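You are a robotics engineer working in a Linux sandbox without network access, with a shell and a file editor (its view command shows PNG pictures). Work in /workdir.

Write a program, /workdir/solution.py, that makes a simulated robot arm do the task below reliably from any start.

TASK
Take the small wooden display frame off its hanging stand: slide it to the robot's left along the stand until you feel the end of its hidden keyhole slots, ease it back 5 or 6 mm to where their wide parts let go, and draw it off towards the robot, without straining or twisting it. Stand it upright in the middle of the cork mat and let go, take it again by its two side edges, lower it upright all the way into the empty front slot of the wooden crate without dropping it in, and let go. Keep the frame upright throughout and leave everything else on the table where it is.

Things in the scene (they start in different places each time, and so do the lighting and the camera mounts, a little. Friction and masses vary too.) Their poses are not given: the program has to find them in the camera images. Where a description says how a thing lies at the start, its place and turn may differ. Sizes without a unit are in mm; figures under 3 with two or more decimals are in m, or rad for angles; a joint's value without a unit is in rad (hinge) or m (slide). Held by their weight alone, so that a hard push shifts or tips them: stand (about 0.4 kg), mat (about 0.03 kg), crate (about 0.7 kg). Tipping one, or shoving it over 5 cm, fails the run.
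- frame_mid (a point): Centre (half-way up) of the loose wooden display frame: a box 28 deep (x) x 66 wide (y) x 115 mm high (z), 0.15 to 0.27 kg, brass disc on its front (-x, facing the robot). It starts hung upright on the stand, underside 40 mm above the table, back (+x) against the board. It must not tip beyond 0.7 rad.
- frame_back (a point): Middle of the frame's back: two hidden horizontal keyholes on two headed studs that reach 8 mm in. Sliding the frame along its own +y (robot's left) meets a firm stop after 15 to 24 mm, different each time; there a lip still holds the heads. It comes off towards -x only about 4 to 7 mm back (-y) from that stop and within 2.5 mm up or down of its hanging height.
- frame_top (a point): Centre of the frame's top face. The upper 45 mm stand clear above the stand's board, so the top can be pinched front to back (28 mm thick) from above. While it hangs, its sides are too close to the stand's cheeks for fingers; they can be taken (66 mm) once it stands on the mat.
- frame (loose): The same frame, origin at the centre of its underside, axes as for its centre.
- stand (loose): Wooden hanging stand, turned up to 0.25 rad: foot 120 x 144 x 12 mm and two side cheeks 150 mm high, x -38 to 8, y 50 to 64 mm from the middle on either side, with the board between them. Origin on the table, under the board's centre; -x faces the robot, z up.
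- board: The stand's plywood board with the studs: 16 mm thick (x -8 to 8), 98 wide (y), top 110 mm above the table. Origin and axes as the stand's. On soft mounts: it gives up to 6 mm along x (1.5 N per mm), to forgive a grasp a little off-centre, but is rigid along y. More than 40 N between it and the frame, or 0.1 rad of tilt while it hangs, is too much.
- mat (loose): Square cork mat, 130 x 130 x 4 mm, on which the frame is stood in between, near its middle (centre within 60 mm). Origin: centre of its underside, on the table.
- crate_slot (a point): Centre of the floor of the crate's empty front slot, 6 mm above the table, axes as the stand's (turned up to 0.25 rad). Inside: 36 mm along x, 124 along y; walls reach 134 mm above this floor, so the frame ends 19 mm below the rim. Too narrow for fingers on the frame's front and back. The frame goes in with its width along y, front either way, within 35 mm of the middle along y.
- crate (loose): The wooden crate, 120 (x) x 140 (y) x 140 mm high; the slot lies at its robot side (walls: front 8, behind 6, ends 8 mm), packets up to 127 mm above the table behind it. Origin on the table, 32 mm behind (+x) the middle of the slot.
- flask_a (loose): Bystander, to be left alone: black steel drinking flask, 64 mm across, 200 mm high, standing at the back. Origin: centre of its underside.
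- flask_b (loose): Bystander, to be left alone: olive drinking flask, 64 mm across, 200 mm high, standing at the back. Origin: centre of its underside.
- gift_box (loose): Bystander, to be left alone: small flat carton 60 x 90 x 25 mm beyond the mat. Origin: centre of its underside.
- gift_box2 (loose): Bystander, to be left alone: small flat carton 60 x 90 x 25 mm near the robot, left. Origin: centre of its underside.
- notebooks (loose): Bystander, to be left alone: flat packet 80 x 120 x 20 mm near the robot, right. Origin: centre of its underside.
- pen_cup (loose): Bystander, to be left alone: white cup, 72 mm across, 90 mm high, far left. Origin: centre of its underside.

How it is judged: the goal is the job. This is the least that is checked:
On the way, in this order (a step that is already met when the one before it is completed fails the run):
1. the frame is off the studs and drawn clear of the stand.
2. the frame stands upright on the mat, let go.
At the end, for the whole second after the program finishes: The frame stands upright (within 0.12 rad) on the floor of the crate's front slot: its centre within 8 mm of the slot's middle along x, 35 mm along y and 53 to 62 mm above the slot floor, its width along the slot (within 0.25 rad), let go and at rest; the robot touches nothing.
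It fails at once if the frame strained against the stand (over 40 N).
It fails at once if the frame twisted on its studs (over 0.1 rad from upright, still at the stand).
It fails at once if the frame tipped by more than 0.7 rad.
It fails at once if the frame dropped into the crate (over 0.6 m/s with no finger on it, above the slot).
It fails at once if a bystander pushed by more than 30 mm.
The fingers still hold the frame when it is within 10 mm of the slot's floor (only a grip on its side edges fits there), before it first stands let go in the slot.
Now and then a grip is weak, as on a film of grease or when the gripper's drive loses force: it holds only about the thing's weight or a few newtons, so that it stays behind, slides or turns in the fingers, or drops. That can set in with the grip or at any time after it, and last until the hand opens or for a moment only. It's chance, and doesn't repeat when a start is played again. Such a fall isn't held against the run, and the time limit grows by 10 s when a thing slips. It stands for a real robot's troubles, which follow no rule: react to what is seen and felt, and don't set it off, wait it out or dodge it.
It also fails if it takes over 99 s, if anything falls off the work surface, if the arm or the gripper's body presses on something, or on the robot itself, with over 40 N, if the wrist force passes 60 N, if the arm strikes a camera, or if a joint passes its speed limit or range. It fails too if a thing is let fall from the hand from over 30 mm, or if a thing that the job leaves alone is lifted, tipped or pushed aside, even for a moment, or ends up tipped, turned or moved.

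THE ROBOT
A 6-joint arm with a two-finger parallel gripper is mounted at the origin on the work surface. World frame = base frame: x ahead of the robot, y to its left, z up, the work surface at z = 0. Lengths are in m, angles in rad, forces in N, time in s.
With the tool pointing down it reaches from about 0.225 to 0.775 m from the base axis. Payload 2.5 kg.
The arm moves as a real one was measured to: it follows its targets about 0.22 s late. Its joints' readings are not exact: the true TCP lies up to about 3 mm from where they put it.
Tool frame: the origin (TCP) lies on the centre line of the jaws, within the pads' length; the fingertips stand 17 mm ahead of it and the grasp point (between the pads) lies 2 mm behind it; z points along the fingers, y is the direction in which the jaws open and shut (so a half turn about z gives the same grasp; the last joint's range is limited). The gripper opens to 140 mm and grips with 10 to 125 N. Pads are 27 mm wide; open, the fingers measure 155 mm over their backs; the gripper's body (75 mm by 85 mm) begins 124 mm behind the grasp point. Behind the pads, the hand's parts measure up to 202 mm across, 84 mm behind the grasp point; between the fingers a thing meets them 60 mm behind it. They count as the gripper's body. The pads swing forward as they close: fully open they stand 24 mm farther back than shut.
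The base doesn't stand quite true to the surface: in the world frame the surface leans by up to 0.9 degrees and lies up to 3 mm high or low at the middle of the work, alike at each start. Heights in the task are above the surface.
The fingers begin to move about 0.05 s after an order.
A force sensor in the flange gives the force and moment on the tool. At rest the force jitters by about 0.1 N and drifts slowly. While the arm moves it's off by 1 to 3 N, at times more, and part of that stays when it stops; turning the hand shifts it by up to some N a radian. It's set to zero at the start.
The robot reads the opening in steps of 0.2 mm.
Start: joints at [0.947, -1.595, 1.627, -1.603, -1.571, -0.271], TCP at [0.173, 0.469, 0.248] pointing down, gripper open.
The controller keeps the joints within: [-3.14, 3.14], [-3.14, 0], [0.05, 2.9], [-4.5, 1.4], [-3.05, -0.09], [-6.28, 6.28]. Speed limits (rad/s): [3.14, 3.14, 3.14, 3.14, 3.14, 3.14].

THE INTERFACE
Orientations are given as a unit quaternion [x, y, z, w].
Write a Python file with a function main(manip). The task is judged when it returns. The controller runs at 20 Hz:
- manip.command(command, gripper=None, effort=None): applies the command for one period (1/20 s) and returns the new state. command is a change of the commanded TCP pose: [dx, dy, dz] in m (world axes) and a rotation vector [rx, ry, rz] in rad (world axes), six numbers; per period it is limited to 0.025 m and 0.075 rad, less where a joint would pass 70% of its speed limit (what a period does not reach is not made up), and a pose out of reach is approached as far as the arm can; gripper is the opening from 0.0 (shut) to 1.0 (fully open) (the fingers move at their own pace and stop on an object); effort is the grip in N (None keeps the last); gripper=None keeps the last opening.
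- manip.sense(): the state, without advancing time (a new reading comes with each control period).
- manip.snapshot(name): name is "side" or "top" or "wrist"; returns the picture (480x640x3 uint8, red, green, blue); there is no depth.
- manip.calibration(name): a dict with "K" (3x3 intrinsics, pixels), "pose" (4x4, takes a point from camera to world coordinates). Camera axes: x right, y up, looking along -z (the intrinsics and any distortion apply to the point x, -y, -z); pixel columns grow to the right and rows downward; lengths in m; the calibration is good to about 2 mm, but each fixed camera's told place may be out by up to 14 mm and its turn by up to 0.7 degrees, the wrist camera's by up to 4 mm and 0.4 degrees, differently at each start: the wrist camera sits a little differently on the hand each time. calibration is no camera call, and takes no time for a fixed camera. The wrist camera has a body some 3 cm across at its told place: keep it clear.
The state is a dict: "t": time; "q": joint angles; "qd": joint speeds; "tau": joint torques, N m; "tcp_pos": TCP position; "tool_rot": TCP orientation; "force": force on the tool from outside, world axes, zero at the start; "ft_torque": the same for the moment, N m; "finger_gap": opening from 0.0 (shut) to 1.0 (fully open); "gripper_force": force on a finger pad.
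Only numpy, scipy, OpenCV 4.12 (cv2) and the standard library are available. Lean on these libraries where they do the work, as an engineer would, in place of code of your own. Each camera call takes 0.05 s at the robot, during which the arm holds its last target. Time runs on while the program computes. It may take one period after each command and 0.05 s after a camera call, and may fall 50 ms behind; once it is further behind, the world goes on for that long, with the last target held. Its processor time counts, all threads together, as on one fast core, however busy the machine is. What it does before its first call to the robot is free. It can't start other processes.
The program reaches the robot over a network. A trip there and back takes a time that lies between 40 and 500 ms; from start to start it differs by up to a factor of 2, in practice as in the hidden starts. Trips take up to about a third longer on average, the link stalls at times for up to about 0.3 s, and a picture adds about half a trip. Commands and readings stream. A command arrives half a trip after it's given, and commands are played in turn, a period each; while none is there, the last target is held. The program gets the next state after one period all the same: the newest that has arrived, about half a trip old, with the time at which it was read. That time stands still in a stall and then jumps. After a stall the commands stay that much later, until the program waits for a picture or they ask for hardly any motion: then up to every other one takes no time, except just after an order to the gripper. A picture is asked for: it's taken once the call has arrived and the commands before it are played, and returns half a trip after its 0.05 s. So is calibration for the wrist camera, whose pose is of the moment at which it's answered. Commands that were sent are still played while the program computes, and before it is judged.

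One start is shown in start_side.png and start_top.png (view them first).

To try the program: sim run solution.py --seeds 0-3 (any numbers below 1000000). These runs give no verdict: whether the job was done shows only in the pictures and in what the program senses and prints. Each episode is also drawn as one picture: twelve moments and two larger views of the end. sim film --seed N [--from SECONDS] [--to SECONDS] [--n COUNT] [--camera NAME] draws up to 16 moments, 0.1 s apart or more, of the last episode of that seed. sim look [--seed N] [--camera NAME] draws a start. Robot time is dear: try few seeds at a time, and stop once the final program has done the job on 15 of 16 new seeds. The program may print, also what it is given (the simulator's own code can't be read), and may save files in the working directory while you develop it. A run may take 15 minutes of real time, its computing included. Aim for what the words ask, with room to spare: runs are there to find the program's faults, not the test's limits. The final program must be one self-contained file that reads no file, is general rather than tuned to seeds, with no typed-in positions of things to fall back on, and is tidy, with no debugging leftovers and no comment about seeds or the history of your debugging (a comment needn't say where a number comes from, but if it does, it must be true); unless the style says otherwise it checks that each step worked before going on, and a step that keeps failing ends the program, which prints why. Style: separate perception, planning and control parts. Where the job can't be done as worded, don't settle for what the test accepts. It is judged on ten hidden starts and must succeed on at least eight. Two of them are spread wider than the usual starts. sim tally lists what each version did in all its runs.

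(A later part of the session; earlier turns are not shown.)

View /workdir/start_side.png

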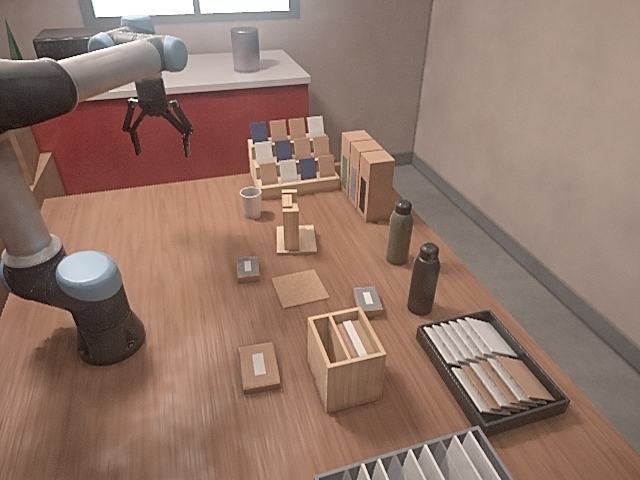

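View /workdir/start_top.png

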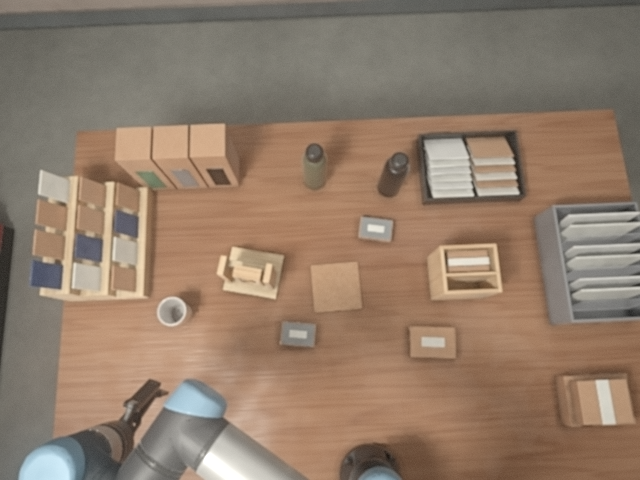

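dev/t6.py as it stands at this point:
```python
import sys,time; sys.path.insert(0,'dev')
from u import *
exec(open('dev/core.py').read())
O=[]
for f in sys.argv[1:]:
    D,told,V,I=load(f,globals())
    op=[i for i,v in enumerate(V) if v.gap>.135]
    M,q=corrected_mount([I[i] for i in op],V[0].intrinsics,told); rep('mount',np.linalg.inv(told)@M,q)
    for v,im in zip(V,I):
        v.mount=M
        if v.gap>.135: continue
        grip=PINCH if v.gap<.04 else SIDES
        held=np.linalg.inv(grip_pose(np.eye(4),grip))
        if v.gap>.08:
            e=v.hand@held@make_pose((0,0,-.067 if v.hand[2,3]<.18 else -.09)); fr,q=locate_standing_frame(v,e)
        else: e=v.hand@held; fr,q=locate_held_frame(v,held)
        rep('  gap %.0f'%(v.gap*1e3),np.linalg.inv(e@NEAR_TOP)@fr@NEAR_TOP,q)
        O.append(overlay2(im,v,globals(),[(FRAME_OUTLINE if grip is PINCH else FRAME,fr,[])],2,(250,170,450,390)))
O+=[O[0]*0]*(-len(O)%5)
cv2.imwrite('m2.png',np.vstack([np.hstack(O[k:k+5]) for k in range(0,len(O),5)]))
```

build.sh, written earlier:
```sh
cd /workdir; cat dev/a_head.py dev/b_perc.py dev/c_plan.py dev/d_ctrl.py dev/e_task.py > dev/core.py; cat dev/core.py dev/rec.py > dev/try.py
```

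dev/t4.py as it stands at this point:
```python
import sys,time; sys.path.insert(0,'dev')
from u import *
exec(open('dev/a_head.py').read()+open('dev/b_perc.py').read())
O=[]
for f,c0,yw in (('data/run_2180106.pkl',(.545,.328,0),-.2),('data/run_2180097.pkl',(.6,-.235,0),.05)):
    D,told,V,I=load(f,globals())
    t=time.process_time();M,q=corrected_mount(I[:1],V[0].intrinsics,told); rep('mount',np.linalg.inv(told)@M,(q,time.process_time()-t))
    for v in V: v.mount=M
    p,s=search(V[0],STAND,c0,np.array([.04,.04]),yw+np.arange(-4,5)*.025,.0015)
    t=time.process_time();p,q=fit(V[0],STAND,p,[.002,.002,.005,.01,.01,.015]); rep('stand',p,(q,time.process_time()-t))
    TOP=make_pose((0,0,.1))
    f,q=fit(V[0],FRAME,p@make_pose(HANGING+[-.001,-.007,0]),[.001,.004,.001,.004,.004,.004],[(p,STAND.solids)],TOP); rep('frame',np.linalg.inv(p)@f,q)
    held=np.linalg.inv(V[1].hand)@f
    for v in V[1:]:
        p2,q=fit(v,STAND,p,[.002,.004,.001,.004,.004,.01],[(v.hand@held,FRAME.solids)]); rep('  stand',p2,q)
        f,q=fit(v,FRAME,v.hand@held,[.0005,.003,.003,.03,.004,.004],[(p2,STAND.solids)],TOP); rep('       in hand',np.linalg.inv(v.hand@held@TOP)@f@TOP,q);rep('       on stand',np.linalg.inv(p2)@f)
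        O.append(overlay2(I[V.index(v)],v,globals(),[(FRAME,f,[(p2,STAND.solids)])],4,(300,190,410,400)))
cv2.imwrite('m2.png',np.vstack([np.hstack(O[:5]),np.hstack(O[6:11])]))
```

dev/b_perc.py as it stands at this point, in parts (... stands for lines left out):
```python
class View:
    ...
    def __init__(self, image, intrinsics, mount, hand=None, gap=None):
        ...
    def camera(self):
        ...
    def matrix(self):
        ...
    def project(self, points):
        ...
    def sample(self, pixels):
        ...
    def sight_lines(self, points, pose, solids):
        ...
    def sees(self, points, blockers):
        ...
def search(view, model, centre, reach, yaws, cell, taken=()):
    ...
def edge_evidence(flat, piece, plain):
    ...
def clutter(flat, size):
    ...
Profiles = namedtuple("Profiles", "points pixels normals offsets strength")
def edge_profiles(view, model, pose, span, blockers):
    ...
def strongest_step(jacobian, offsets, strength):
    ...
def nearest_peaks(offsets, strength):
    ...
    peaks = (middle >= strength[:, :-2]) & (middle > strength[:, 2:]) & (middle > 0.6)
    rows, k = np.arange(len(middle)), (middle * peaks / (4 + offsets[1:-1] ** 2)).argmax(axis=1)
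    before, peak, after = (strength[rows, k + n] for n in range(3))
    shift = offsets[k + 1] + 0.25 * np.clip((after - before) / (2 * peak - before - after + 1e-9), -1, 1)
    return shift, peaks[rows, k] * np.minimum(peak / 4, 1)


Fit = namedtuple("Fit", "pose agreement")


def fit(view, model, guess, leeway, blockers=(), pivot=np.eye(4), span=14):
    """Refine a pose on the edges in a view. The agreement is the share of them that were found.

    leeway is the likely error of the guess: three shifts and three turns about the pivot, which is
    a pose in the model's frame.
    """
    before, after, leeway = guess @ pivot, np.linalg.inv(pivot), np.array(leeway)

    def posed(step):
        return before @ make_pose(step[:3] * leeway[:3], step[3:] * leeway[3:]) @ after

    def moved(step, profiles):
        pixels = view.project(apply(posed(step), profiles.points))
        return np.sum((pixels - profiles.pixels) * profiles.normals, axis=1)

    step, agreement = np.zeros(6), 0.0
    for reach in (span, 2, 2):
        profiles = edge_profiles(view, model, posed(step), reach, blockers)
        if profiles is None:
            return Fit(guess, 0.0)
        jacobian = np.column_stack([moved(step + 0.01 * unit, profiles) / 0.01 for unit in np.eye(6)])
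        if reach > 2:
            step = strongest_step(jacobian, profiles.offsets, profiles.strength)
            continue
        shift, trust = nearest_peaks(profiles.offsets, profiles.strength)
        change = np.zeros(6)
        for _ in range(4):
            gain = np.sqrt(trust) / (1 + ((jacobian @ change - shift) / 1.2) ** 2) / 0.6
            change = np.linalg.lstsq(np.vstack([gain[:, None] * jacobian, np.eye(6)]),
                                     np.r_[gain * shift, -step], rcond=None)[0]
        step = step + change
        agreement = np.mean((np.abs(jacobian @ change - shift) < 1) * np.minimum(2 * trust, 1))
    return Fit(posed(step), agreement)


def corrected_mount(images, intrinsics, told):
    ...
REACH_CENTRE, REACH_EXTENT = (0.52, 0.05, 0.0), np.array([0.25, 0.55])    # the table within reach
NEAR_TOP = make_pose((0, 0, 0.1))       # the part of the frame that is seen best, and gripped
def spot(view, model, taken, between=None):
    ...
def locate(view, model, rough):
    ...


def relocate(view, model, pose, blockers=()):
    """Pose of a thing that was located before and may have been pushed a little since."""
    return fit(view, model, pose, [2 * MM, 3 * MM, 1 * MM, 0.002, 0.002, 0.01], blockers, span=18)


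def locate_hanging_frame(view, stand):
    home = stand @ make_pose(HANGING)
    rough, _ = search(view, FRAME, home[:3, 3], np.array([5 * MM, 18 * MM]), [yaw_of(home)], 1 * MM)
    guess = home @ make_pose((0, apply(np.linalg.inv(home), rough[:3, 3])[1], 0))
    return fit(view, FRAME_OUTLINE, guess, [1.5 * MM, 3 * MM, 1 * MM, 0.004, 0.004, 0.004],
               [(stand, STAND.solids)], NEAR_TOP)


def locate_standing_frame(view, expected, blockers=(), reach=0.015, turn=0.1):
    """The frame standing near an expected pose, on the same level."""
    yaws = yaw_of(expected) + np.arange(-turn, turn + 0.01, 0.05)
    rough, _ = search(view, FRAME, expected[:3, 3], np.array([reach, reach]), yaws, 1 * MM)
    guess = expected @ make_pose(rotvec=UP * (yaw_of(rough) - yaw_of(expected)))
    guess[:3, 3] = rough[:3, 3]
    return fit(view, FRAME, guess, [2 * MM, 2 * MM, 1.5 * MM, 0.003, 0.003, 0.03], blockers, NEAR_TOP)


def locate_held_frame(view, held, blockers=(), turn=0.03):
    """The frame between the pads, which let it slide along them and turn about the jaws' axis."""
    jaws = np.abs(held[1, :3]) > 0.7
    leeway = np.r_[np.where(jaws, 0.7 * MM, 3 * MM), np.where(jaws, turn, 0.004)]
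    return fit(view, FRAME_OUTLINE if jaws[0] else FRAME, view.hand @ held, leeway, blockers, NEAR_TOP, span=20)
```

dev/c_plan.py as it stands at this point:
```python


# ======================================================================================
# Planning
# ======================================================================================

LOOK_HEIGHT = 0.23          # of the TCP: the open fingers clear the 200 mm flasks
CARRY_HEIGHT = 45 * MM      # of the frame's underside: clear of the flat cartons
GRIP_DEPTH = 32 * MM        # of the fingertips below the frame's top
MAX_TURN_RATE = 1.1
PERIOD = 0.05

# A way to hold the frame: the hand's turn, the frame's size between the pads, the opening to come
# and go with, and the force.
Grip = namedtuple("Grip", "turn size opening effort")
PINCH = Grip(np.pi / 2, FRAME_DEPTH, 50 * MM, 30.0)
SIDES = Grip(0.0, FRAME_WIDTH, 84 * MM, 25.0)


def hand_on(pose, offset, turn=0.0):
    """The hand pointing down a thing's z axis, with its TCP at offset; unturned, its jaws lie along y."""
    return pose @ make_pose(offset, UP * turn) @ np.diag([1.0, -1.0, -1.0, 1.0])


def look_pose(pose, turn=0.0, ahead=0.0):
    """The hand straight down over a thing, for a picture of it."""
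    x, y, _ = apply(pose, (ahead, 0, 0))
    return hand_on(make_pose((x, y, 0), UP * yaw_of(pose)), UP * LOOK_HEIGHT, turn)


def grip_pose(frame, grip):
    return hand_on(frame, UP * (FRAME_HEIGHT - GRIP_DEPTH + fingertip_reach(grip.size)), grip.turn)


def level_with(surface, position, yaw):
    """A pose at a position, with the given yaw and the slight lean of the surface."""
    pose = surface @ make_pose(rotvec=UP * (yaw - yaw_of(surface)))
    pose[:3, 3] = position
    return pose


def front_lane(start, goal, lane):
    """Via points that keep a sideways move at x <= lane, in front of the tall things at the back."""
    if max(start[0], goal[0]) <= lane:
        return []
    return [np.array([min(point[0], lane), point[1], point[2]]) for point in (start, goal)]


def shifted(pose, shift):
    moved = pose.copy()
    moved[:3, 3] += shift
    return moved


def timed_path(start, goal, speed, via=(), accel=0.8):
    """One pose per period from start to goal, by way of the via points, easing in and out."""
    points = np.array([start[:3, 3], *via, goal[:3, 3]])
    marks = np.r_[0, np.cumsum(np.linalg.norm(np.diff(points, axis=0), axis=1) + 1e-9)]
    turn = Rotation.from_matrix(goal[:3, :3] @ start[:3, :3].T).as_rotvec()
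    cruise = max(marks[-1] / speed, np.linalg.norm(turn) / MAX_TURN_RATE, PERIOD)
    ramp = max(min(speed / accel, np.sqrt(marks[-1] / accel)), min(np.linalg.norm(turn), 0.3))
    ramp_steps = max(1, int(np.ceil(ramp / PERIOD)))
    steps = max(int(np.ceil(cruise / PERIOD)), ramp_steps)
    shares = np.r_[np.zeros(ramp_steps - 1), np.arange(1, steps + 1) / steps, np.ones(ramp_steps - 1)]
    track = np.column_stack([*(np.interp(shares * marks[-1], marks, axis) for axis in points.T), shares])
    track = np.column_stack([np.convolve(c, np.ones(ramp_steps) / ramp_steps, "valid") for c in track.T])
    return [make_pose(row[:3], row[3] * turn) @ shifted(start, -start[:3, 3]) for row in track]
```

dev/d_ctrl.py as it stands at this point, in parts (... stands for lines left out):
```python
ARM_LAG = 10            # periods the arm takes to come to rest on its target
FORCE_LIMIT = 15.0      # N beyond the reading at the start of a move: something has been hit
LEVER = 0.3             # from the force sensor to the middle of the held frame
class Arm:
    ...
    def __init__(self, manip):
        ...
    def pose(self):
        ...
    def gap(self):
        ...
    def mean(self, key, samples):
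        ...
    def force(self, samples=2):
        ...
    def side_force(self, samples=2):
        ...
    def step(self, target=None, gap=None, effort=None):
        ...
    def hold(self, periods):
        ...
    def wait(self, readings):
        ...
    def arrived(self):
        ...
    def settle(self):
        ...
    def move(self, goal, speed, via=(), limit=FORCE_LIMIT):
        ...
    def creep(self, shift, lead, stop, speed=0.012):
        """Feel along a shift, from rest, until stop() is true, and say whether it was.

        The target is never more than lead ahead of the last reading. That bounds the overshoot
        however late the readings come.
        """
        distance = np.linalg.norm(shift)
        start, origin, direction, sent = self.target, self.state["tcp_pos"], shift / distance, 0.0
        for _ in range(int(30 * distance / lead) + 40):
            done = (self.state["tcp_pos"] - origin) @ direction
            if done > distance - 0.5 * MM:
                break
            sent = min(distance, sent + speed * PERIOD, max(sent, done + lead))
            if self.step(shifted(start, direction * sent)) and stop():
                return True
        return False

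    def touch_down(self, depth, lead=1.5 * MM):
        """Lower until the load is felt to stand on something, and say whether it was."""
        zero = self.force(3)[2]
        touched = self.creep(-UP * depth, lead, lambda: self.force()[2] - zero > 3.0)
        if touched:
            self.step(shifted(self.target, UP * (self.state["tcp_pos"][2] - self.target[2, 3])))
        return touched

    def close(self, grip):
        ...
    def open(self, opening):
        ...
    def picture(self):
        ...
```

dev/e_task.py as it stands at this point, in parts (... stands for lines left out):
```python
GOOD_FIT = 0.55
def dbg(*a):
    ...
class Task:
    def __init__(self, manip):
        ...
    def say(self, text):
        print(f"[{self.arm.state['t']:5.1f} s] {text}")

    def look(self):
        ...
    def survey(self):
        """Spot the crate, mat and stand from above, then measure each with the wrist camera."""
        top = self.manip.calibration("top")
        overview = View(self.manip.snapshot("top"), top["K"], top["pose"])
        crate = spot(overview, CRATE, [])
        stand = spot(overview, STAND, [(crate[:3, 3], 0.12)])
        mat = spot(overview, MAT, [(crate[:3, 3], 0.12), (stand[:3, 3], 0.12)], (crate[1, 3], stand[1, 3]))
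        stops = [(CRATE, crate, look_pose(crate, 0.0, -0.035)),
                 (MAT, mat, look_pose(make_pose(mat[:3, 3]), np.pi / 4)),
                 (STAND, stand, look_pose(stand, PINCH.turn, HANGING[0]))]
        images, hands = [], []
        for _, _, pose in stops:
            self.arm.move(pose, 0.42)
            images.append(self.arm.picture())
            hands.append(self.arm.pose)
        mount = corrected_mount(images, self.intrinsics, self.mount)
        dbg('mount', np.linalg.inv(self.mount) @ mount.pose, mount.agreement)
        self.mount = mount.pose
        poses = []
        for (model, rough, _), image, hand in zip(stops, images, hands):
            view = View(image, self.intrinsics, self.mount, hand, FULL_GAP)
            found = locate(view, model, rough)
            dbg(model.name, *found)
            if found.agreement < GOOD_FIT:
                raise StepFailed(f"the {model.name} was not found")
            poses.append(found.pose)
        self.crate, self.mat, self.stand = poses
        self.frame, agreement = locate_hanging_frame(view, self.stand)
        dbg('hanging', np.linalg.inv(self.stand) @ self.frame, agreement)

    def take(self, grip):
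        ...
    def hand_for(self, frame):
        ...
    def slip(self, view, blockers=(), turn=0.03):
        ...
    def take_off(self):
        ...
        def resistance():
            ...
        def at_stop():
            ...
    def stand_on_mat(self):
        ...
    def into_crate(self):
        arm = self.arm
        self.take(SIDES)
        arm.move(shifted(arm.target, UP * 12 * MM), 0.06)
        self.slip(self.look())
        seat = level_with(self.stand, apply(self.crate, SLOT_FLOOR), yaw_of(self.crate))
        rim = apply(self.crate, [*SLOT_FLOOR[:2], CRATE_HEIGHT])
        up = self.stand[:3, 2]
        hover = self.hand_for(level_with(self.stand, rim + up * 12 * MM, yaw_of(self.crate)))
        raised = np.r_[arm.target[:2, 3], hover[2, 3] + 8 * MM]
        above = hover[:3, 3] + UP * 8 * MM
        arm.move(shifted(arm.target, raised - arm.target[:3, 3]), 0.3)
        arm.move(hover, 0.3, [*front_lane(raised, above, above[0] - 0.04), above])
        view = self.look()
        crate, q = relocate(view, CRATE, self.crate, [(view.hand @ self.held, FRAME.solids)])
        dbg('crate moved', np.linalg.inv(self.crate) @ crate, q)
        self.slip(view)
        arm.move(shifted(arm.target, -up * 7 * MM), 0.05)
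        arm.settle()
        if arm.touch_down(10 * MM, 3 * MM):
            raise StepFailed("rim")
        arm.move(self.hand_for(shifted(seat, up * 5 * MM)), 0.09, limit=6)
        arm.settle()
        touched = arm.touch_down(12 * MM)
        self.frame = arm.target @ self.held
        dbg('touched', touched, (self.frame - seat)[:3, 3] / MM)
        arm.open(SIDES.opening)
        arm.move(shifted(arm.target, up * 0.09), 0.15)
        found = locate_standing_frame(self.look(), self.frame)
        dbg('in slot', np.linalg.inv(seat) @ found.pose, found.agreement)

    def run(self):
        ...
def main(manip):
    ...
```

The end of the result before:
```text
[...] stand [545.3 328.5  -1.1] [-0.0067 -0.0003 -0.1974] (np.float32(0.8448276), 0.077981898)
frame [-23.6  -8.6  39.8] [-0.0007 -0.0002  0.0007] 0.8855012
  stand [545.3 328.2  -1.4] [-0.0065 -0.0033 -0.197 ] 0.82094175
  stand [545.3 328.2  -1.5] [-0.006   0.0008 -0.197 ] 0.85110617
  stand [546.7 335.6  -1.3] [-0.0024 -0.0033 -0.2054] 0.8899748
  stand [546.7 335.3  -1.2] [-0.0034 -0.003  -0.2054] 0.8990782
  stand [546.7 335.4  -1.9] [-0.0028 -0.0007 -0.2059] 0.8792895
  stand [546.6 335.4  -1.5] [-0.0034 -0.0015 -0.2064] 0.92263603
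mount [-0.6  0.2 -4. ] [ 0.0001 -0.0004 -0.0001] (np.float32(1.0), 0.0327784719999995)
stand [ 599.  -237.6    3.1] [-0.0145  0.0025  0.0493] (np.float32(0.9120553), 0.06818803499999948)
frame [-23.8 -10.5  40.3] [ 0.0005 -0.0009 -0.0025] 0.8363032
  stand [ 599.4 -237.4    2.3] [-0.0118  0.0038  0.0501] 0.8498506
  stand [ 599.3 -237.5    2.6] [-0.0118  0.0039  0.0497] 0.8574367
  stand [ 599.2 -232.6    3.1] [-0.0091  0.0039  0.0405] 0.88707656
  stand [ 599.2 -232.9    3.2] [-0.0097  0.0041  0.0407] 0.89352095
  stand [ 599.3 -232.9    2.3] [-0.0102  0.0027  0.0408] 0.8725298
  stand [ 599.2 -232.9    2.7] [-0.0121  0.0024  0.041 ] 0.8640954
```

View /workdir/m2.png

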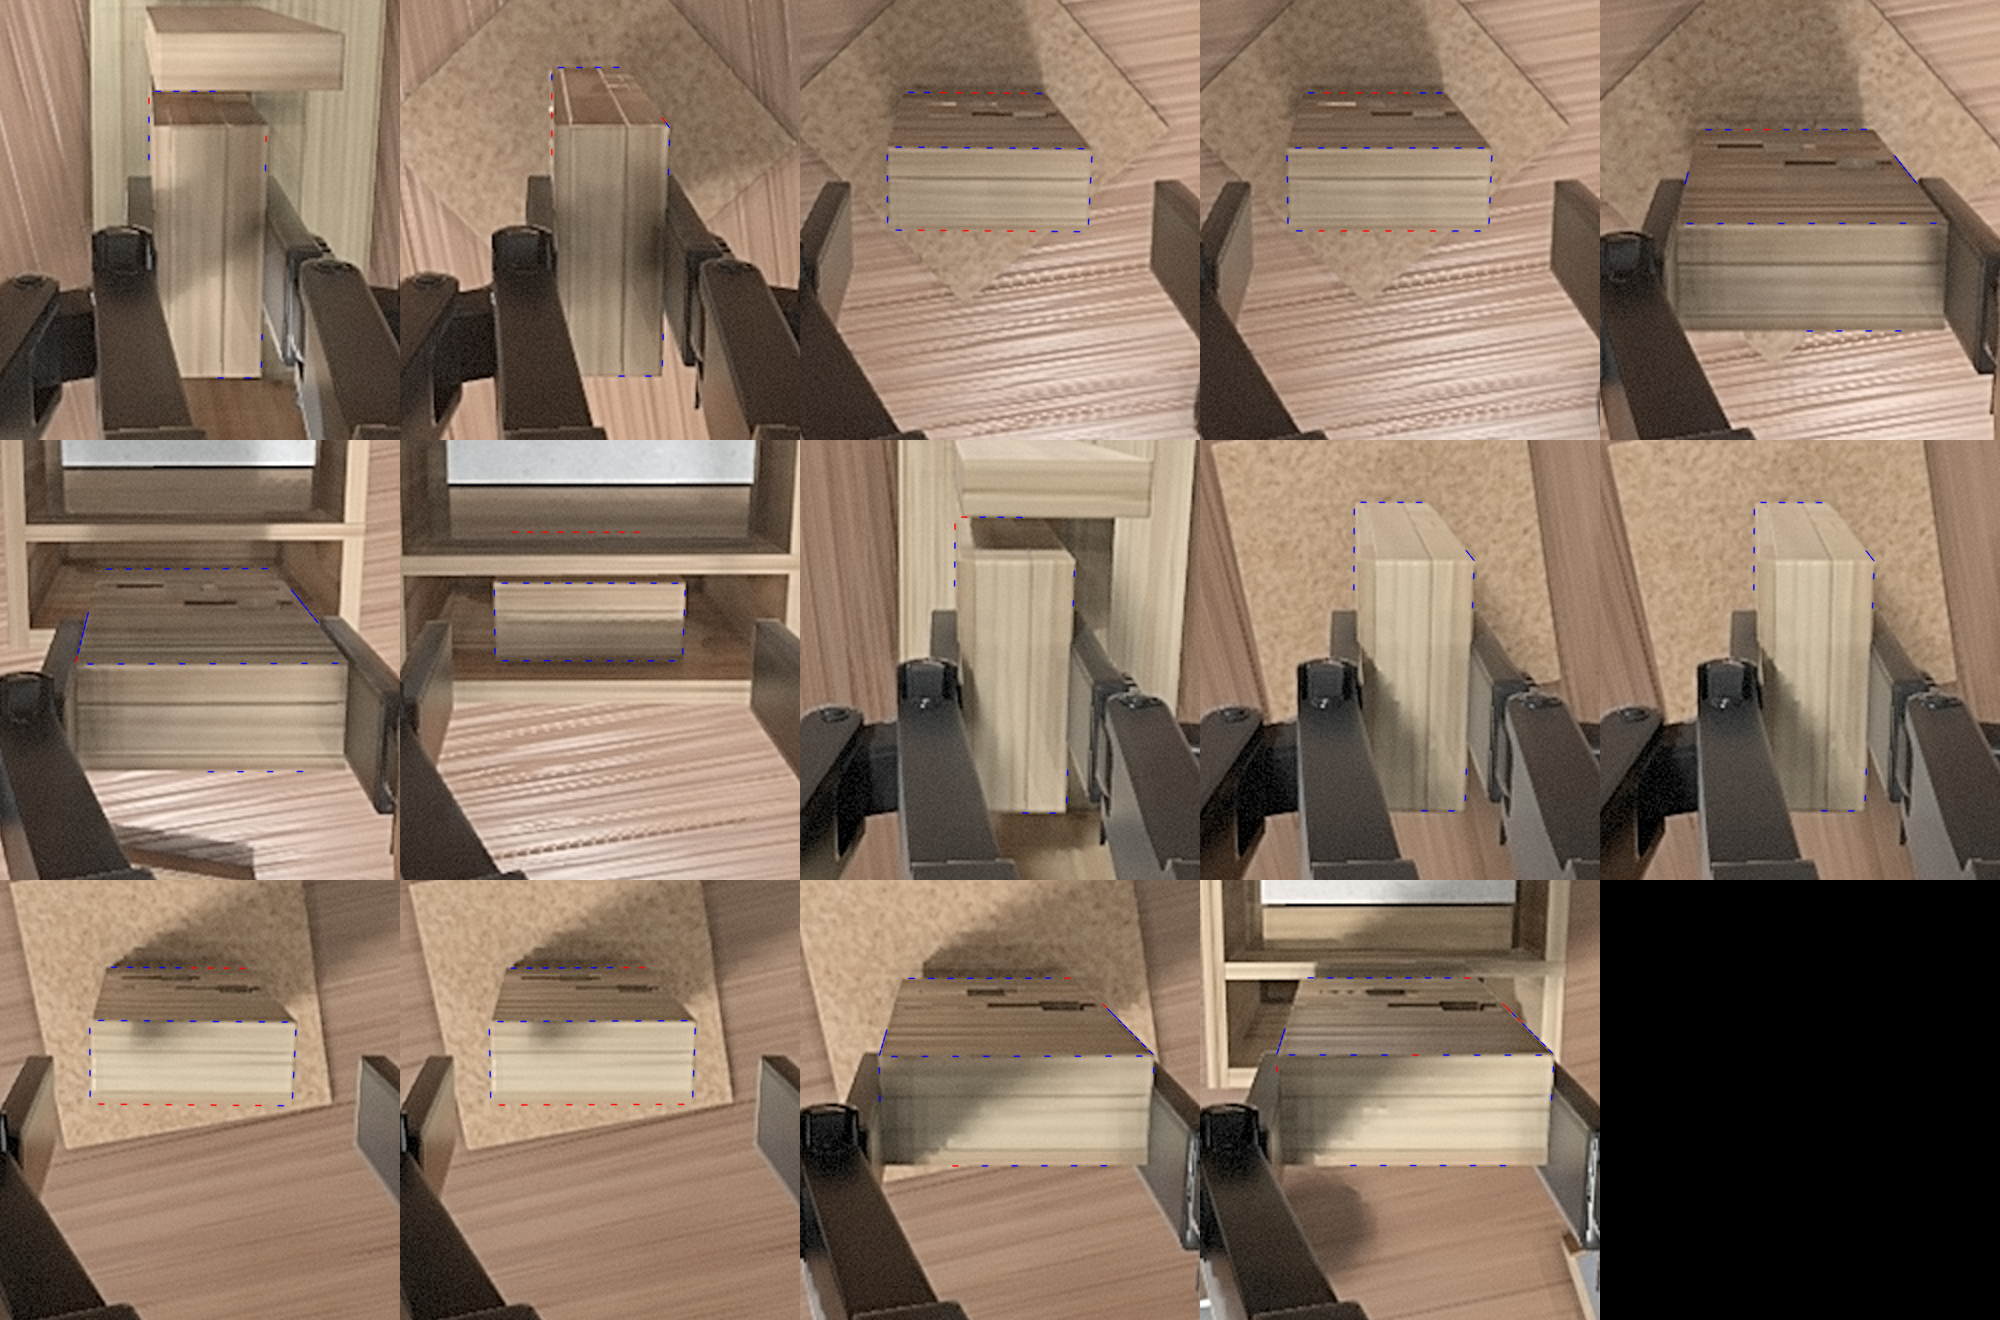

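```bash
cd /workdir; python3 - <<'E'
s=open('dev/b_perc.py').read()
s=s.replace('''        agreement = np.mean((np.abs(jacobian @ change - shift) < 1) * np.minimum(2 * trust, 1))
    return Fit(posed(step), agreement)''','''    found = (np.abs(jacobian @ change - shift) < 1.2) * np.minimum(2.5 * trust, 1)
    across = np.abs(profiles.normals[:, 1]) > np.abs(profiles.normals[:, 0])
    return Fit(posed(step), min(found[group].sum() / max(group.sum(), 3) for group in (across, ~across)))''')
s=s.replace("    step, agreement = np.zeros(6), 0.0\n    for reach in (span, 2, 2):","    step = np.zeros(6)\n    for stage, reach in enumerate((span, 2, 2)):").replace("        if reach > 2:\n","        if stage == 0:\n")
s=s.replace('''    """Refine a pose on the edges in a view. The agreement is the share of them that were found.

    leeway is the likely error of the guess: three shifts and three turns about the pivot, which is
    a pose in the model's frame.
''','''    """Refine a pose on the edges in a view.

    leeway is the likely error of the guess: three shifts and three turns about the pivot, which is
    a pose in the model's frame. The agreement is the share of the edges that were found, among
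    those running across the picture or those running up it, whichever is less.
''')
s=s[:s.index("def locate_hanging_frame")]+'''def locate_hanging_frame(view, stand):
    home = stand @ make_pose(HANGING)
    rough, _ = search(view, FRAME, home[:3, 3], np.array([5 * MM, 18 * MM]), [yaw_of(home)], 1 * MM)
    guess = home @ make_pose((0, apply(np.linalg.inv(home), rough[:3, 3])[1], 0))
    blockers = [(stand, STAND.solids)]
    outline = fit(view, FRAME_OUTLINE, guess, [1.5 * MM, 3 * MM, 0.2 * MM, 0.002, 0.004, 0.004],
                  blockers, NEAR_TOP)
    return fit(view, FRAME, outline.pose, [0.5 * MM, 0.5 * MM, 0.3 * MM, 0.002, 0.002, 0.002],
               blockers, NEAR_TOP, span=3)


def locate_standing_frame(view, expected, blockers):
    """The frame standing within a few mm of where it was put."""
    return fit(view, FRAME, expected, [2 * MM, 2 * MM, 1 * MM, 0.003, 0.003, 0.02], blockers, NEAR_TOP)


def find_standing_frame(view, near, levels, blockers):
    """The frame standing somewhere around a pose on the table, at one of the levels above it."""
    fits = []
    for level in levels:
        rough, _ = search(view, FRAME, near[:3, 3] + UP * level, np.array([0.07, 0.07]),
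                          yaw_of(near) + np.arange(-8, 9) * 0.06, 1.2 * MM)
        guess = near @ make_pose(rotvec=UP * (yaw_of(rough) - yaw_of(near)))
        guess[:3, 3] = rough[:3, 3]
        fits.append(fit(view, FRAME, guess, [2 * MM, 2 * MM, 3 * MM, 0.005, 0.005, 0.03], blockers, NEAR_TOP))
    return max(fits, key=lambda found: found.agreement)


def locate_held_frame(view, held, blockers):
    """The frame between the pads, which let it slide along them and turn about the jaws' axis."""
    jaws = np.abs(held[1, :3]) > 0.7

    def within(shift, turn, span):
        leeway = np.r_[np.where(jaws, 0.7 * MM, shift), np.where(jaws, turn, 0.004)]
        return fit(view, FRAME, view.hand @ held, leeway, blockers, NEAR_TOP, span)
    stayed = within(1 * MM, 0.006, 5)
    if stayed.agreement >= GOOD_FIT:
        return stayed
    moved = within(8 * MM, 0.08, 36)
    return moved if moved.agreement > stayed.agreement + 0.15 else stayed
'''
s=s.replace('''Fit = namedtuple("Fit", "pose agreement")
''','''Fit = namedtuple("Fit", "pose agreement")
GOOD_FIT, POOR_FIT = 0.5, 0.3
''')
open('dev/b_perc.py','w').write(s)

s=open('dev/c_plan.py').read()
s=s.replace("84 * MM, 25.0","84 * MM, 20.0")
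s=s.replace('''def front_lane(''','''def surface_under(point, stand, crate):
    """The table's top under a point, from the lean of the stand and the feet of stand and crate."""
    normal = stand[:3, 2]
    rises = [(thing[:3, 3] - [*point[:2], 0]) @ normal / normal[2] for thing in (stand, crate)]
    nearness = [1 / (np.linalg.norm(thing[:2, 3] - point[:2]) + 0.01) for thing in (stand, crate)]
    return np.array([*point[:2], np.average(rises, weights=nearness)])


def route_to_mat(start, goal, stand, crate):
    """Via points for a low carry: out of the stand, past its cheek, and onto the mat from the front."""
    via = [start]
    x, y, _ = apply(np.linalg.inv(stand), start)
    side = np.sign(apply(np.linalg.inv(stand), goal)[1])
    if side * y < 0.12 and abs(y) < 0.15:
        via += [start + stand[:3, 0] * min(-0.08 - x, 0)]
        via += [via[-1] + stand[:3, 1] * (side * 0.125 - y)]
    via += front_lane(via[-1], goal, min(point[0] for point in via))
    track = np.vstack([np.linspace(a, b, 20) for a, b in zip(via, [*via[1:], goal])])
    if np.abs(apply(np.linalg.inv(crate), track)[:, :2]).max(axis=1).min() < 0.11:
        return [point + UP * CRATE_HEIGHT * over for point, over in
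                [(start, 0), *((point, 1) for point in [*via, goal])]]
    return via


def route_to_slot(start, goal):
    """Via points from the mat to over the slot: straight up, then across in front of the crate."""
    raised = np.array([*start[:2], goal[2]])
    return [raised, *front_lane(raised, goal, goal[0] - 0.04)]


def front_lane(''')
s=s.replace('''        return [point + UP * CRATE_HEIGHT * over for point, over in
                [(start, 0), *((point, 1) for point in [*via, goal])]]
''','''        return [point + UP * CRATE_HEIGHT for point in [*via, goal]]
''')
open('dev/c_plan.py','w').write(s)

s=open('dev/d_ctrl.py').read()
s=s.replace("def touch_down(self, depth, lead=1.5 * MM):","def touch_down(self, depth, lead=1.2 * MM):")
s=s.replace('''self.target[2, 3])))
        return touched''','''self.target[2, 3])))
            self.hold(ARM_LAG // 2)
        return touched''')
s=s.replace("""            if done > distance - 0.5 * MM:
                break""","""            if sent == distance and done > distance - 0.5 * MM:
                break""")
open('dev/d_ctrl.py','w').write(s)
E
cat > dev/e_task.py <<'E'


# ======================================================================================
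# The task
# ======================================================================================

BACK_OFFS = (5.6 * MM, 5.1 * MM, 6.1 * MM)      # from the stop to the wide part, try by try
LANDING_MARGIN = 6 * MM                         # the last of the way down is felt for
MAX_SETBACKS = 4


def dbg(*a):
    pass


class Task:
    def __init__(self, manip):
        self.manip, self.arm = manip, Arm(manip)
        wrist = manip.calibration("wrist")
        self.intrinsics, self.mount = wrist["K"], np.linalg.inv(self.arm.pose) @ wrist["pose"]
        self.stand = self.mat = self.crate = None
        self.frame = None           # its pose when last seen at rest
        self.held = None            # its pose in the hand
        self.hanging = True
        self.unloaded = None        # the side force read with nothing touching

    def say(self, text):
        print(f"[{self.arm.state['t']:5.1f} s] {text}")

    def run(self):
        self.survey()
        for _ in range(MAX_SETBACKS + 1):
            try:
                if self.hanging:
                    self.take_off()
                    self.stand_on_mat()
                elif not (self.on_mat() or self.in_slot()):
                    self.pick_up()
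                    self.stand_on_mat()
                self.into_crate()
                return
            except Setback as setback:
                self.say(f"Setback: {setback}.")
                self.recover()
        raise StepFailed("too many setbacks")

    # ---- looking ----

    def look(self):
        image = self.arm.picture()
        return View(image, self.intrinsics, self.mount, self.arm.pose, self.arm.gap)

    def visit(self, model, rough):
        """Go and take a close picture of a thing: (picture, pose of the hand)."""
        if model is MAT:
            pose = look_pose(make_pose(rough[:3, 3]), PINCH.turn / 2)
        elif model is STAND:
            pose = look_pose(rough, PINCH.turn, HANGING[0])
        else:
            pose = look_pose(rough, SIDES.turn, SLOT_FLOOR[0])
        self.arm.move(pose, 0.42)
        return self.arm.picture(), self.arm.pose

    def survey(self):
        """Spot the crate, mat and stand from above, then measure each with the wrist camera."""
        top = self.manip.calibration("top")
        overview = View(self.manip.snapshot("top"), top["K"], top["pose"])
        poses = {}

        def others(model):
            return [(pose[:3, 3], 0.12) for other, pose in poses.items() if other is not model]
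        for model in (CRATE, STAND):
            poses[model] = spot(overview, model, others(model))
        poses[MAT] = spot(overview, MAT, others(MAT), [pose[1, 3] for pose in poses.values()])
        shots = {model: self.visit(model, poses[model]) for model in (CRATE, MAT, STAND)}

        mount = corrected_mount([image for image, _ in shots.values()], self.intrinsics, self.mount)
        dbg('mount', np.linalg.inv(self.mount) @ mount.pose, mount.agreement)
        if mount.agreement < POOR_FIT:
            raise StepFailed("the wrist camera does not see the fingertips where they should be")
        self.mount = mount.pose

        for model, (image, hand) in shots.items():
            rejected = []
            while True:
                view = View(image, self.intrinsics, self.mount, hand, FULL_GAP)
                found = locate(view, model, poses[model])
                dbg(model.name, *found)
                if found.agreement >= GOOD_FIT:
                    break
                if len(rejected) == 3:
                    raise StepFailed(f"the {model.name} was not found")
                rejected.append((poses[model][:3, 3], 0.03))
                poses[model] = spot(overview, model, others(model) + rejected)
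                image, hand = self.visit(model, poses[model])
            poses[model] = found.pose
        self.crate, self.stand = poses[CRATE], poses[STAND]
        self.mat = self.on_table(poses[MAT])

        self.frame, agreement = locate_hanging_frame(view, self.stand)
        dbg('hanging', np.linalg.inv(self.stand) @ self.frame, agreement)
        if agreement < POOR_FIT:
            raise StepFailed("no frame was seen on the stand")
        self.arm.move(look_pose(self.frame, PINCH.turn), 0.3)
        self.say("Found the stand with the frame, the mat and the crate.")

    def on_table(self, pose):
        return level_with(self.stand, surface_under(pose[:3, 3], self.stand, self.crate), yaw_of(pose))

    def in_crate(self, offset):
        return level_with(self.stand, apply(self.crate, offset), yaw_of(self.crate))

    def on_mat(self):
        x, y, z = apply(np.linalg.inv(self.mat), self.frame[:3, 3])
        return np.hypot(x, y) < 30 * MM and z < 12 * MM

    def in_slot(self):
        error = apply(np.linalg.inv(self.crate), self.frame[:3, 3]) - SLOT_FLOOR
        return np.all(np.abs(error) < np.array([7, 32, 6]) * MM)

    def blockers(self):
        return [(self.stand, STAND.solids)]

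    def check_grip(self, view):
        """Measure the frame's pose in the hand anew, and say whether it has stayed put."""
        found = locate_held_frame(view, self.held, self.blockers())
        change = np.linalg.inv(view.hand @ self.held @ NEAR_TOP) @ found.pose @ NEAR_TOP
        dbg('in hand', change, found.agreement)
        if found.agreement < POOR_FIT:
            return False
        self.held = np.linalg.inv(view.hand) @ found.pose
        return np.linalg.norm(change[:3, 3]) < 4 * MM and tilt_of(change) < 0.035

    def recover(self):
        """Let go, rise, and find out where the frame is now."""
        arm = self.arm
        last = self.frame if self.held is None else arm.pose @ self.held
        self.held = None
        if arm.gap > 15 * MM:
            arm.open(arm.gap + 18 * MM)
        height = max(LOOK_HEIGHT, arm.target[2, 3])
        arm.move(shifted(arm.target, UP * (height - arm.target[2, 3])), 0.15)
        arm.step(gap=FULL_GAP)
        for turn in (PINCH.turn, SIDES.turn) if self.hanging else (SIDES.turn, PINCH.turn):
            arm.move(shifted(look_pose(last, turn), UP * (height - LOOK_HEIGHT)), 0.3)
            view = self.look()
            if self.hanging:
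                self.stand = relocate(view, STAND, self.stand).pose
                found = locate_hanging_frame(view, self.stand)
                dbg('hanging?', np.linalg.inv(self.stand) @ found.pose, found.agreement)
                if found.agreement >= GOOD_FIT:
                    self.frame = found.pose
                    return
            found = find_standing_frame(view, self.on_table(last), np.array([3, 12, 23]) * MM, self.blockers())
            dbg('standing?', *found)
            if found.agreement >= GOOD_FIT:
                self.frame, self.hanging = found.pose, False
                return
        raise StepFailed("the frame is lost or has fallen over")

    # ---- handling ----

    def hand_for(self, frame):
        return frame @ np.linalg.inv(self.held)

    def take(self, grip):
        arm, goal = self.arm, grip_pose(self.frame, grip)
        above = shifted(goal, self.frame[:3, 2] * (GRIP_DEPTH + 12 * MM))
        arm.step(gap=grip.opening)
        if np.linalg.norm((above - arm.target)[:2, 3]) > 10 * MM or abs(yaw_of(above) - yaw_of(arm.target)) > 0.1:
            arm.move(shifted(above, UP * max(arm.target[2, 3] - above[2, 3], 0)), 0.2)
        arm.move(above, 0.15)
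        arm.move(goal, 0.08)
        arm.settle()
        arm.wait(4)
        self.unloaded = arm.side_force(4)
        self.held = np.linalg.inv(goal) @ self.frame
        arm.close(grip)

    def set_down(self, place, grip):
        """Lower the frame until it stands at a place, let go, and see that it stays standing there."""
        arm = self.arm
        for _ in range(3):
            try:
                arm.move(self.hand_for(shifted(place, place[:3, 2] * LANDING_MARGIN)), 0.08, limit=6.0)
                arm.settle()
                if arm.touch_down(2 * LANDING_MARGIN):
                    break
            except Blocked:
                self.say("The frame met something early.")
            self.check_grip(self.look())
            if (arm.pose @ self.held)[2, 3] < place[2, 3] + 2 * MM:
                break
        else:
            raise StepFailed("the frame could not be set down")
        self.frame, self.held = arm.target @ self.held, None
        dbg('down at', (self.frame - place)[:3, 3] / MM)
        arm.open(grip.opening)
        arm.move(shifted(arm.target, place[:3, 2] * (GRIP_DEPTH + 35 * MM)), 0.15)
        arm.step(gap=SIDES.opening)
        arm.move(shifted(grip_pose(place, SIDES), place[:3, 2] * (GRIP_DEPTH + 40 * MM)), 0.15)
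        found = locate_standing_frame(self.look(), self.frame, self.blockers())
        dbg('stands', np.linalg.inv(place) @ found.pose, found.agreement)
        if found.agreement < GOOD_FIT:
            raise Setback("the frame is not standing where it was put")
        self.frame = found.pose

    # ---- the stand ----

    def resistance(self, direction, samples=2):
        """How hard the stand pushes back against a direction."""
        return (self.unloaded - self.arm.side_force(samples)) @ direction

    def seat_on_board(self):
        """Hold the frame lightly against the board, so that the heads run clear of the lips."""
        arm, inward = self.arm, self.stand[:3, 0]
        arm.settle()
        arm.wait(4)
        dbg('board', self.resistance(inward, 4))
        if self.resistance(inward, 4) < 0.3:
            arm.creep(inward * 4 * MM, 0.6 * MM, lambda: self.resistance(inward) > 0.3)
            arm.settle()
            arm.wait(4)
        excess = np.clip(self.resistance(inward, 4) - 0.4, 0, 4)
        dbg('board', self.resistance(inward, 4))
        arm.step(shifted(arm.target, -inward * excess / BOARD_STIFFNESS))

    def slide_to_stop(self):
        """Slide left until a firm stop is felt, and say whether it was."""
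        arm, left = self.arm, self.stand[:3, 1]
        trail = []

        def at_stop():
            trail.append(self.resistance(left))
            return trail[-1] > max(min(trail) + 0.7, 0.9)
        start = arm.target[:3, 3]
        while (travel := (arm.target[:3, 3] - start) @ left) < 27 * MM:
            if not arm.creep(left * (28 * MM - travel), 2 * MM, at_stop):
                break
            arm.settle()
            arm.wait(6)
            dbg('stop', (arm.target[:3, 3] - start) @ left / MM, min(trail), self.resistance(left, 4))
            if self.resistance(left, 4) > min(trail) + 0.5:
                return True
        return False

    def take_off(self):
        arm = self.arm
        self.frame = self.stand @ make_pose(HANGING + [-0.5 * MM, apply(np.linalg.inv(self.stand), self.frame[:3, 3])[1], 0])
        self.take(PINCH)
        arm.move(shifted(arm.target, self.stand[:3, 2] * 0.8 * MM), 0.01)
        for back_off in BACK_OFFS:
            self.seat_on_board()
            felt = self.slide_to_stop()
            view = self.look()
            moved = relocate(view, STAND, self.stand, [(view.hand @ self.held, FRAME.solids)])
            dbg('stand moved', np.linalg.inv(self.stand) @ moved.pose, moved.agreement)
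            if moved.agreement >= GOOD_FIT:
                self.stand = moved.pose
            if not self.check_grip(view):
                raise Slipped("the frame slid in the fingers on the stand")
            dbg('on stand', np.linalg.inv(self.stand) @ view.hand @ self.held)
            if not felt:
                raise Setback("no stop was felt")
            out, left, up = -self.stand[:3, 0], self.stand[:3, 1], self.stand[:3, 2]
            arm.move(shifted(arm.target, left * ((arm.pose - arm.target)[:3, 3] @ left - back_off)), 0.015)
            arm.settle()
            arm.wait(3)
            dbg('backed', self.resistance(-left), self.resistance(-out))
            if self.resistance(-left) > 0.6:    # the far end of the wide part: return to its middle
                arm.move(shifted(arm.target, left * 2 * MM), 0.015)
                arm.settle()
            on_board = arm.target
            if not arm.creep(out * 11 * MM, 2 * MM, lambda: self.resistance(out) > 1.0):
                arm.move(shifted(arm.target, out * 48 * MM + up * 5 * MM), 0.12)
                self.say("The frame is off the studs and clear of the stand.")
                return
            self.say("The studs still hold the frame.")
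            arm.move(on_board, 0.015)
            arm.settle()
            weight = arm.force(4)[2]
            if arm.creep(up * 2 * MM, 0.5 * MM, lambda: arm.force()[2] < weight - 1.5):
                arm.move(shifted(arm.target, -up * 0.8 * MM), 0.01)
        self.slide_to_stop()
        raise Setback("the frame would not come off")

    # ---- the mat ----

    def pick_up(self):
        """Pinch the frame where it has come to stand and lift it to carrying height."""
        self.take(PINCH)
        height = self.frame[2, 3] - self.on_table(self.frame)[2, 3]
        self.arm.move(shifted(self.arm.target, UP * (CARRY_HEIGHT - height)), 0.08)

    def mat_place(self):
        return level_with(self.stand, apply(self.mat, UP * MAT_THICKNESS), yaw_of(self.crate))

    def stand_on_mat(self):
        arm, place = self.arm, self.mat_place()
        goal = self.hand_for(shifted(place, UP * (CARRY_HEIGHT - MAT_THICKNESS)))
        arm.move(goal, 0.17, route_to_mat(arm.target[:3, 3], goal[:3, 3], self.stand, self.crate))
        self.hanging = False
        if not self.check_grip(self.look()):
            self.say("The frame has moved in the fingers.")
        self.set_down(place, PINCH)
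        if not self.on_mat():
            raise Setback("the frame is not on the middle of the mat")
        self.say("The frame stands on the mat.")

    # ---- the crate ----

    def fits_slot(self):
        """Whether the pads lie along the frame's side edges well enough to go into the slot with it."""
        error = np.linalg.inv(NEAR_TOP) @ grip_pose(np.eye(4), SIDES) @ self.held @ NEAR_TOP
        return abs(error[0, 3]) < 3 * MM and error[2, 3] > -15 * MM and tilt_of(error) < 0.035

    def enter_slot(self):
        """From above the slot, ease the frame's foot in between the walls; say whether it went in."""
        arm = self.arm
        for aim in (0, 2.5 * MM, -2.5 * MM):
            view = self.look()
            self.check_grip(view)
            if not self.fits_slot():
                return False
            moved = relocate(view, CRATE, self.crate, [(view.hand @ self.held, FRAME.solids)])
            dbg('crate moved', np.linalg.inv(self.crate) @ moved.pose, moved.agreement)
            if moved.agreement >= GOOD_FIT:
                self.crate = moved.pose
            over_rim = self.hand_for(self.in_crate([SLOT_FLOOR[0] + aim, 0, CRATE_HEIGHT + 5 * MM]))
            arm.move(over_rim, 0.06)
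            arm.settle()
            if not arm.touch_down(11 * MM, 2.5 * MM):
                return True
            self.say("The frame met the rim.")
            arm.move(shifted(arm.target, UP * 15 * MM), 0.06)
        return False

    def into_crate(self):
        arm = self.arm
        self.take(SIDES)
        arm.move(shifted(arm.target, self.frame[:3, 2] * 12 * MM), 0.06)
        if not (self.check_grip(self.look()) and self.fits_slot()):
            arm.touch_down(12 * MM, 2.5 * MM)
            raise Slipped("the grip on the frame's sides is not sound")
        if not self.in_slot():
            on_mat = shifted(arm.target, UP * 25 * MM)
            hover = self.hand_for(self.in_crate([*SLOT_FLOOR[:2], CRATE_HEIGHT + 25 * MM]))
            route = route_to_slot(arm.target[:3, 3], hover[:3, 3])
            arm.move(hover, 0.25, route)
            if not self.enter_slot():
                arm.move(on_mat, 0.25, [hover[:3, 3], *route[::-1]])
                self.set_down(self.mat_place(), SIDES)
                raise Setback("the frame could not go into the slot as it was held")
        self.set_down(self.in_crate(SLOT_FLOOR), SIDES)
        if not self.in_slot():
            raise Setback("the frame is not on the floor of the slot")
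        self.say("The frame stands in the crate's front slot.")


def main(manip):
    try:
        Task(manip).run()
    except StepFailed as failure:
        print(f"Stopped: {failure}.")
E
sed -i 's/^FOOT = box/BOARD_STIFFNESS = 1.5 \/ MM                     # N per m\nFOOT = box/' dev/a_head.py
sh dev/build.sh; python3 dev/t6.py data/run_2185155.pkl data/run_2185111.pkl 2>&1 | tail -3; sim run dev/try.py --seeds 5-8
```

```text
    else: e=v.hand@held; fr,q=locate_held_frame(v,held)
                              ~~~~~~~~~~~~~~~~~^^^^^^^^
TypeError: locate_held_frame() missing 1 required positional argument: 'blockers'
seed 5: ran (51.17 s, 0.73 s of it while the program computed)
  peaks (forces smoothed over 0.04 s; joint_speed as a share of its limit): {'wrist_N': 11.02, 'joint_speed': 0.51}
  printed:
           mount [-1.  -2.5 -1.8][-0.0013  0.0028  0.0036] 1.00
           crate [616.6 335.   -3.9][-0.0048 -0.0034 -0.2207] 1.00
           mat [574.4  30.   -4.4][-0.0034 -0.0009 -0.0341] 1.00
           stand [ 564.6 -277.2    4.1][-0.0116  0.0026 -0.0995] 0.82
           hanging [-22.8  -7.7  40.1][ 0.0008 -0.0096 -0.0005] 0.85
    [  7.7 s] Found the stand with the frame, the mat and the crate.
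           board -0.08
           board 0.76
           stop 21.75 -0.14 1.40
           stand moved [0.8 2.1 0.2][ 0.0019 -0.0004 -0.0018] 0.85
           in hand [-0.5  1.4  1.5][-0.0306 -0.0013 -0.0029] 0.75
           on stand [-22.8  10.2  41.9][-0.0326 -0.0004 -0.0013]
           backed 0.28 0.18
    [ 20.2 s] The frame is off the studs and clear of the stand.
           in hand [-0.2  0.7  0.2][ 0.008  -0.0046  0.0003] 0.64
           down at [0.0155 0.0573 3.7485]
           stands [0.6 1.4 3.3][0.     0.0009 0.0046] 0.50
    [ 28.7 s] The frame stands on the mat.
           in hand [ -0.4   0.  -15.4][ 0.001  -0.0013 -0.0007] 0.86
    [ 32.8 s] Setback: the grip on the frame's sides is not sound.
           standing? [574.   31.9   1.4][-0.0095  0.0043 -0.2167] 0.56
           in hand [ 0.5 -0.2  1. ][ 0.0014 -0.0038  0.001 ] 0.88
           in hand [0.6 0.1 1.4][-0.0005 -0.0023  0.0014] 0.85
           crate moved [-0.3  0.3  0.1][ 0.0002 -0.0001  0.0024] 0.94
           down at [0.0155 0.0573 1.0623]
           stands [-0.   0.1  2.4][-0.0001 -0.0013  0.0028] 0.70
    [ 49.8 s] The frame stands in the crate's front slot.
    end t=49.8 /workdir/data/run_2189462.pkl
seed 6: ran (48.16 s, 0.41 s of it while the program computed)
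  peaks (forces smoothed over 0.04 s; joint_speed as a share of its limit): {'wrist_N': 12.16, 'joint_speed': 0.37}
  printed:
           mount [-1.3  1.1 -4.8][ 0.0015  0.0019 -0.    ] 0.67
           crate [ 547.3 -212.7    1.8][-0.0029  0.0028 -0.0766] 1.00
           mat [644.  -51.8  -3.7][ 0.0003 -0.0027 -0.5891] 1.00
           stand [514.  347.1  -2.5][-0.0093  0.0019 -0.0531] 0.96
           hanging [-22.5 -13.2  39.9][ 0.0005 -0.0092  0.003 ] 0.84
    [  8.2 s] Found the stand with the frame, the mat and the crate.
           board -0.26
           board 0.71
           stop 26.77 0.08 1.56
           stand moved [ 1.1  1.2 -0.2][ 0.0018  0.0001 -0.0015] 0.95
           in hand [-0.2 -0.1  0.1][ 0.0023 -0.0024 -0.0017] 0.75
           on stand [-22.7  12.2  40.8][-0.0001 -0.0019 -0.0002]
           backed 0.06 0.06
    [ 22.0 s] The frame is off the studs and clear of the stand.
           in hand [ 0.2 -0.2 -0.7][ 0.0023 -0.002  -0.0014] 0.89
           down at [0.0132 0.0448 0.9181]
           stands [-0.2  0.7  0.1][0.0001 0.0011 0.0073] 0.72
    [ 32.6 s] The frame stands on the mat.
           in hand [ 0.3 -0.2 -0.1][ 0.0014 -0.003   0.0014] 0.89
           in hand [ 0.1 -0.1  0.4][-0.0009 -0.0029  0.002 ] 0.78
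           crate moved [ 0.1  0.4 -0.3][ 0.0001 -0.0002  0.002 ] 1.00
           down at [0.0132 0.0448 1.0952]
           stands [0.1 0.6 1.2][ 0.0001 -0.0004  0.0018] 0.63
    [ 46.8 s] The frame stands in the crate's front slot.
    end t=46.8 /workdir/data/run_2189408.pkl
seed 7: ran (59.2 s, 0.97 s of it while the program computed)
  peaks (forces smoothed over 0.04 s; joint_speed as a share of its limit): {'wrist_N': 54.98, 'joint_speed': 0.48}
  printed:
           mount [ 0.6 -0.1 -3.3][0.0001 0.0014 0.0026] 0.33
           crate [485.  330.4  -3.4][-0.0018 -0.0048  0.1737] 0.93
           mat [585.6 -34.1  -3.7][0.0023 0.0044 0.3323] 1.00
           stand [ 464.1 -255.5    4.1][-0.0173  0.0038 -0.1232] 0.85
           hanging [-24.4 -11.1  40. ][ 0.0012  0.0009 -0.0027] 0.77
    [  7.6 s] Found the stand with the frame, the mat and the crate.
           board 0.31
           board 0.31
           stop 24.75 -0.05 1.67
           stand moved [0.6 2.2 0.3][ 0.0031  0.0007 -0.0023] 0.81
           in hand [ 0.2  2.6 -0.9][-0.0021 -0.0051  0.0007] 0.67
           on stand [-22.6  13.8  39.4][-0.0052 -0.0053  0.0029]
           backed -0.03 -0.04
    [ 20.0 s] The frame is off the studs and clear of the stand.
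           in hand [ 0.1 -2.7 -0. ][ 0.0047 -0.0012  0.001 ] 0.75
           down at [0.0306 0.0834 0.6096]
           stands [-2.   1.7  0.2][-0.     -0.0017 -0.0043] 0.94
    [ 29.6 s] The frame stands on the mat.
           in hand [ 0.8 -0.  -2.9][0.0015 0.0042 0.0005] 0.85
           in hand [ 0.4 -0.3 -0.7][ 0.0006 -0.009   0.0008] 0.70
           crate moved [-0.4  0.2  0.5][0.0001 0.     0.0004] 0.90
           down at [3.2199 0.5363 9.7544]
           stands [ 1.7  1.5 10.6][ 0.0003 -0.0088  0.003 ] 0.57
    [ 47.8 s] Setback: the frame is not on the floor of the slot.
           standing? [448.8 324.2   4.8][-0.0144  0.0154  0.1751] 0.82
           in hand [ 0.6  0.5 -0.9][0.0007 0.0013 0.0017] 0.39
           down at [0.0306 0.0834 1.3838]
           stands [-1.7 -0.5  2.9][0.0001 0.0009 0.0025] 0.67
    [ 57.8 s] The frame stands in the crate's front slot.
    end t=57.8 /workdir/data/run_2189718.pkl
seed 8: ran (44.64 s, 0.58 s of it while the program computed)
  peaks (forces smoothed over 0.04 s; joint_speed as a share of its limit): {'wrist_N': 20.5, 'joint_speed': 0.38}
  printed:
           mount [ 0.9  0.6 -3.2][0.0007 0.0026 0.0076] 0.33
           crate [ 588.9 -349.6    3.1][-0.0036  0.0024 -0.0537] 0.97
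           mat [483.3  34.   -4.7][-0.0007 -0.003   0.0607] 1.00
           stand [551.  271.4  -1.4][-0.0082  0.0012  0.1571] 1.00
           hanging [-22.3 -11.4  39.9][ 0.001  -0.0059  0.0012] 1.00
    [  8.3 s] Found the stand with the frame, the mat and the crate.
           board -0.12
           board 0.80
           stop 25.57 0.05 1.99
           stand moved [ 0.8  1.9 -0.8][ 0.0023 -0.0003 -0.0022] 1.00
           in hand [-0.1 -0.3 -0.9][-0.0002 -0.0056 -0.0001] 1.00
           on stand [-22.2  11.6  40.4][-0.0031 -0.0046  0.002 ]
           backed 0.08 0.15
    [ 20.8 s] The frame is off the studs and clear of the stand.
           in hand [ 0.1 -0.7 -1.2][ 0.0058 -0.0031 -0.0013] 0.79
           down at [ 0.0036  0.0353 -1.2381]
           stands [-1.9  1.5 -1.8][-0.      0.0015 -0.0022] 0.94
    [ 29.3 s] The frame stands on the mat.
           in hand [ 0.2 -0.1 -0.2][-0.0007 -0.0026  0.0001] 0.88
           in hand [ 0.3 -0.1  0.7][-0.0028 -0.0019  0.0028] 0.84
           crate moved [0.2 0.4 0.1][ 0.0002 -0.      0.0001] 1.00
           down at [ 0.0036  0.0353 -0.032 ]
           stands [ 6.8  1.  -0.4][-0.0001 -0.0002  0.0001] 0.67
    [ 43.2 s] The frame stands in the crate's front slot.
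    end t=43.2 /workdir/data/run_2189374.pkl
seed 5 drawn, picture: /workdir/pics/film_10_5.png
seed 6 drawn, picture: /workdir/pics/film_10_6.png
seed 7 drawn, picture: /workdir/pics/film_10_7.png
seed 8 drawn, picture: /workdir/pics/film_10_8.png
4 run
```

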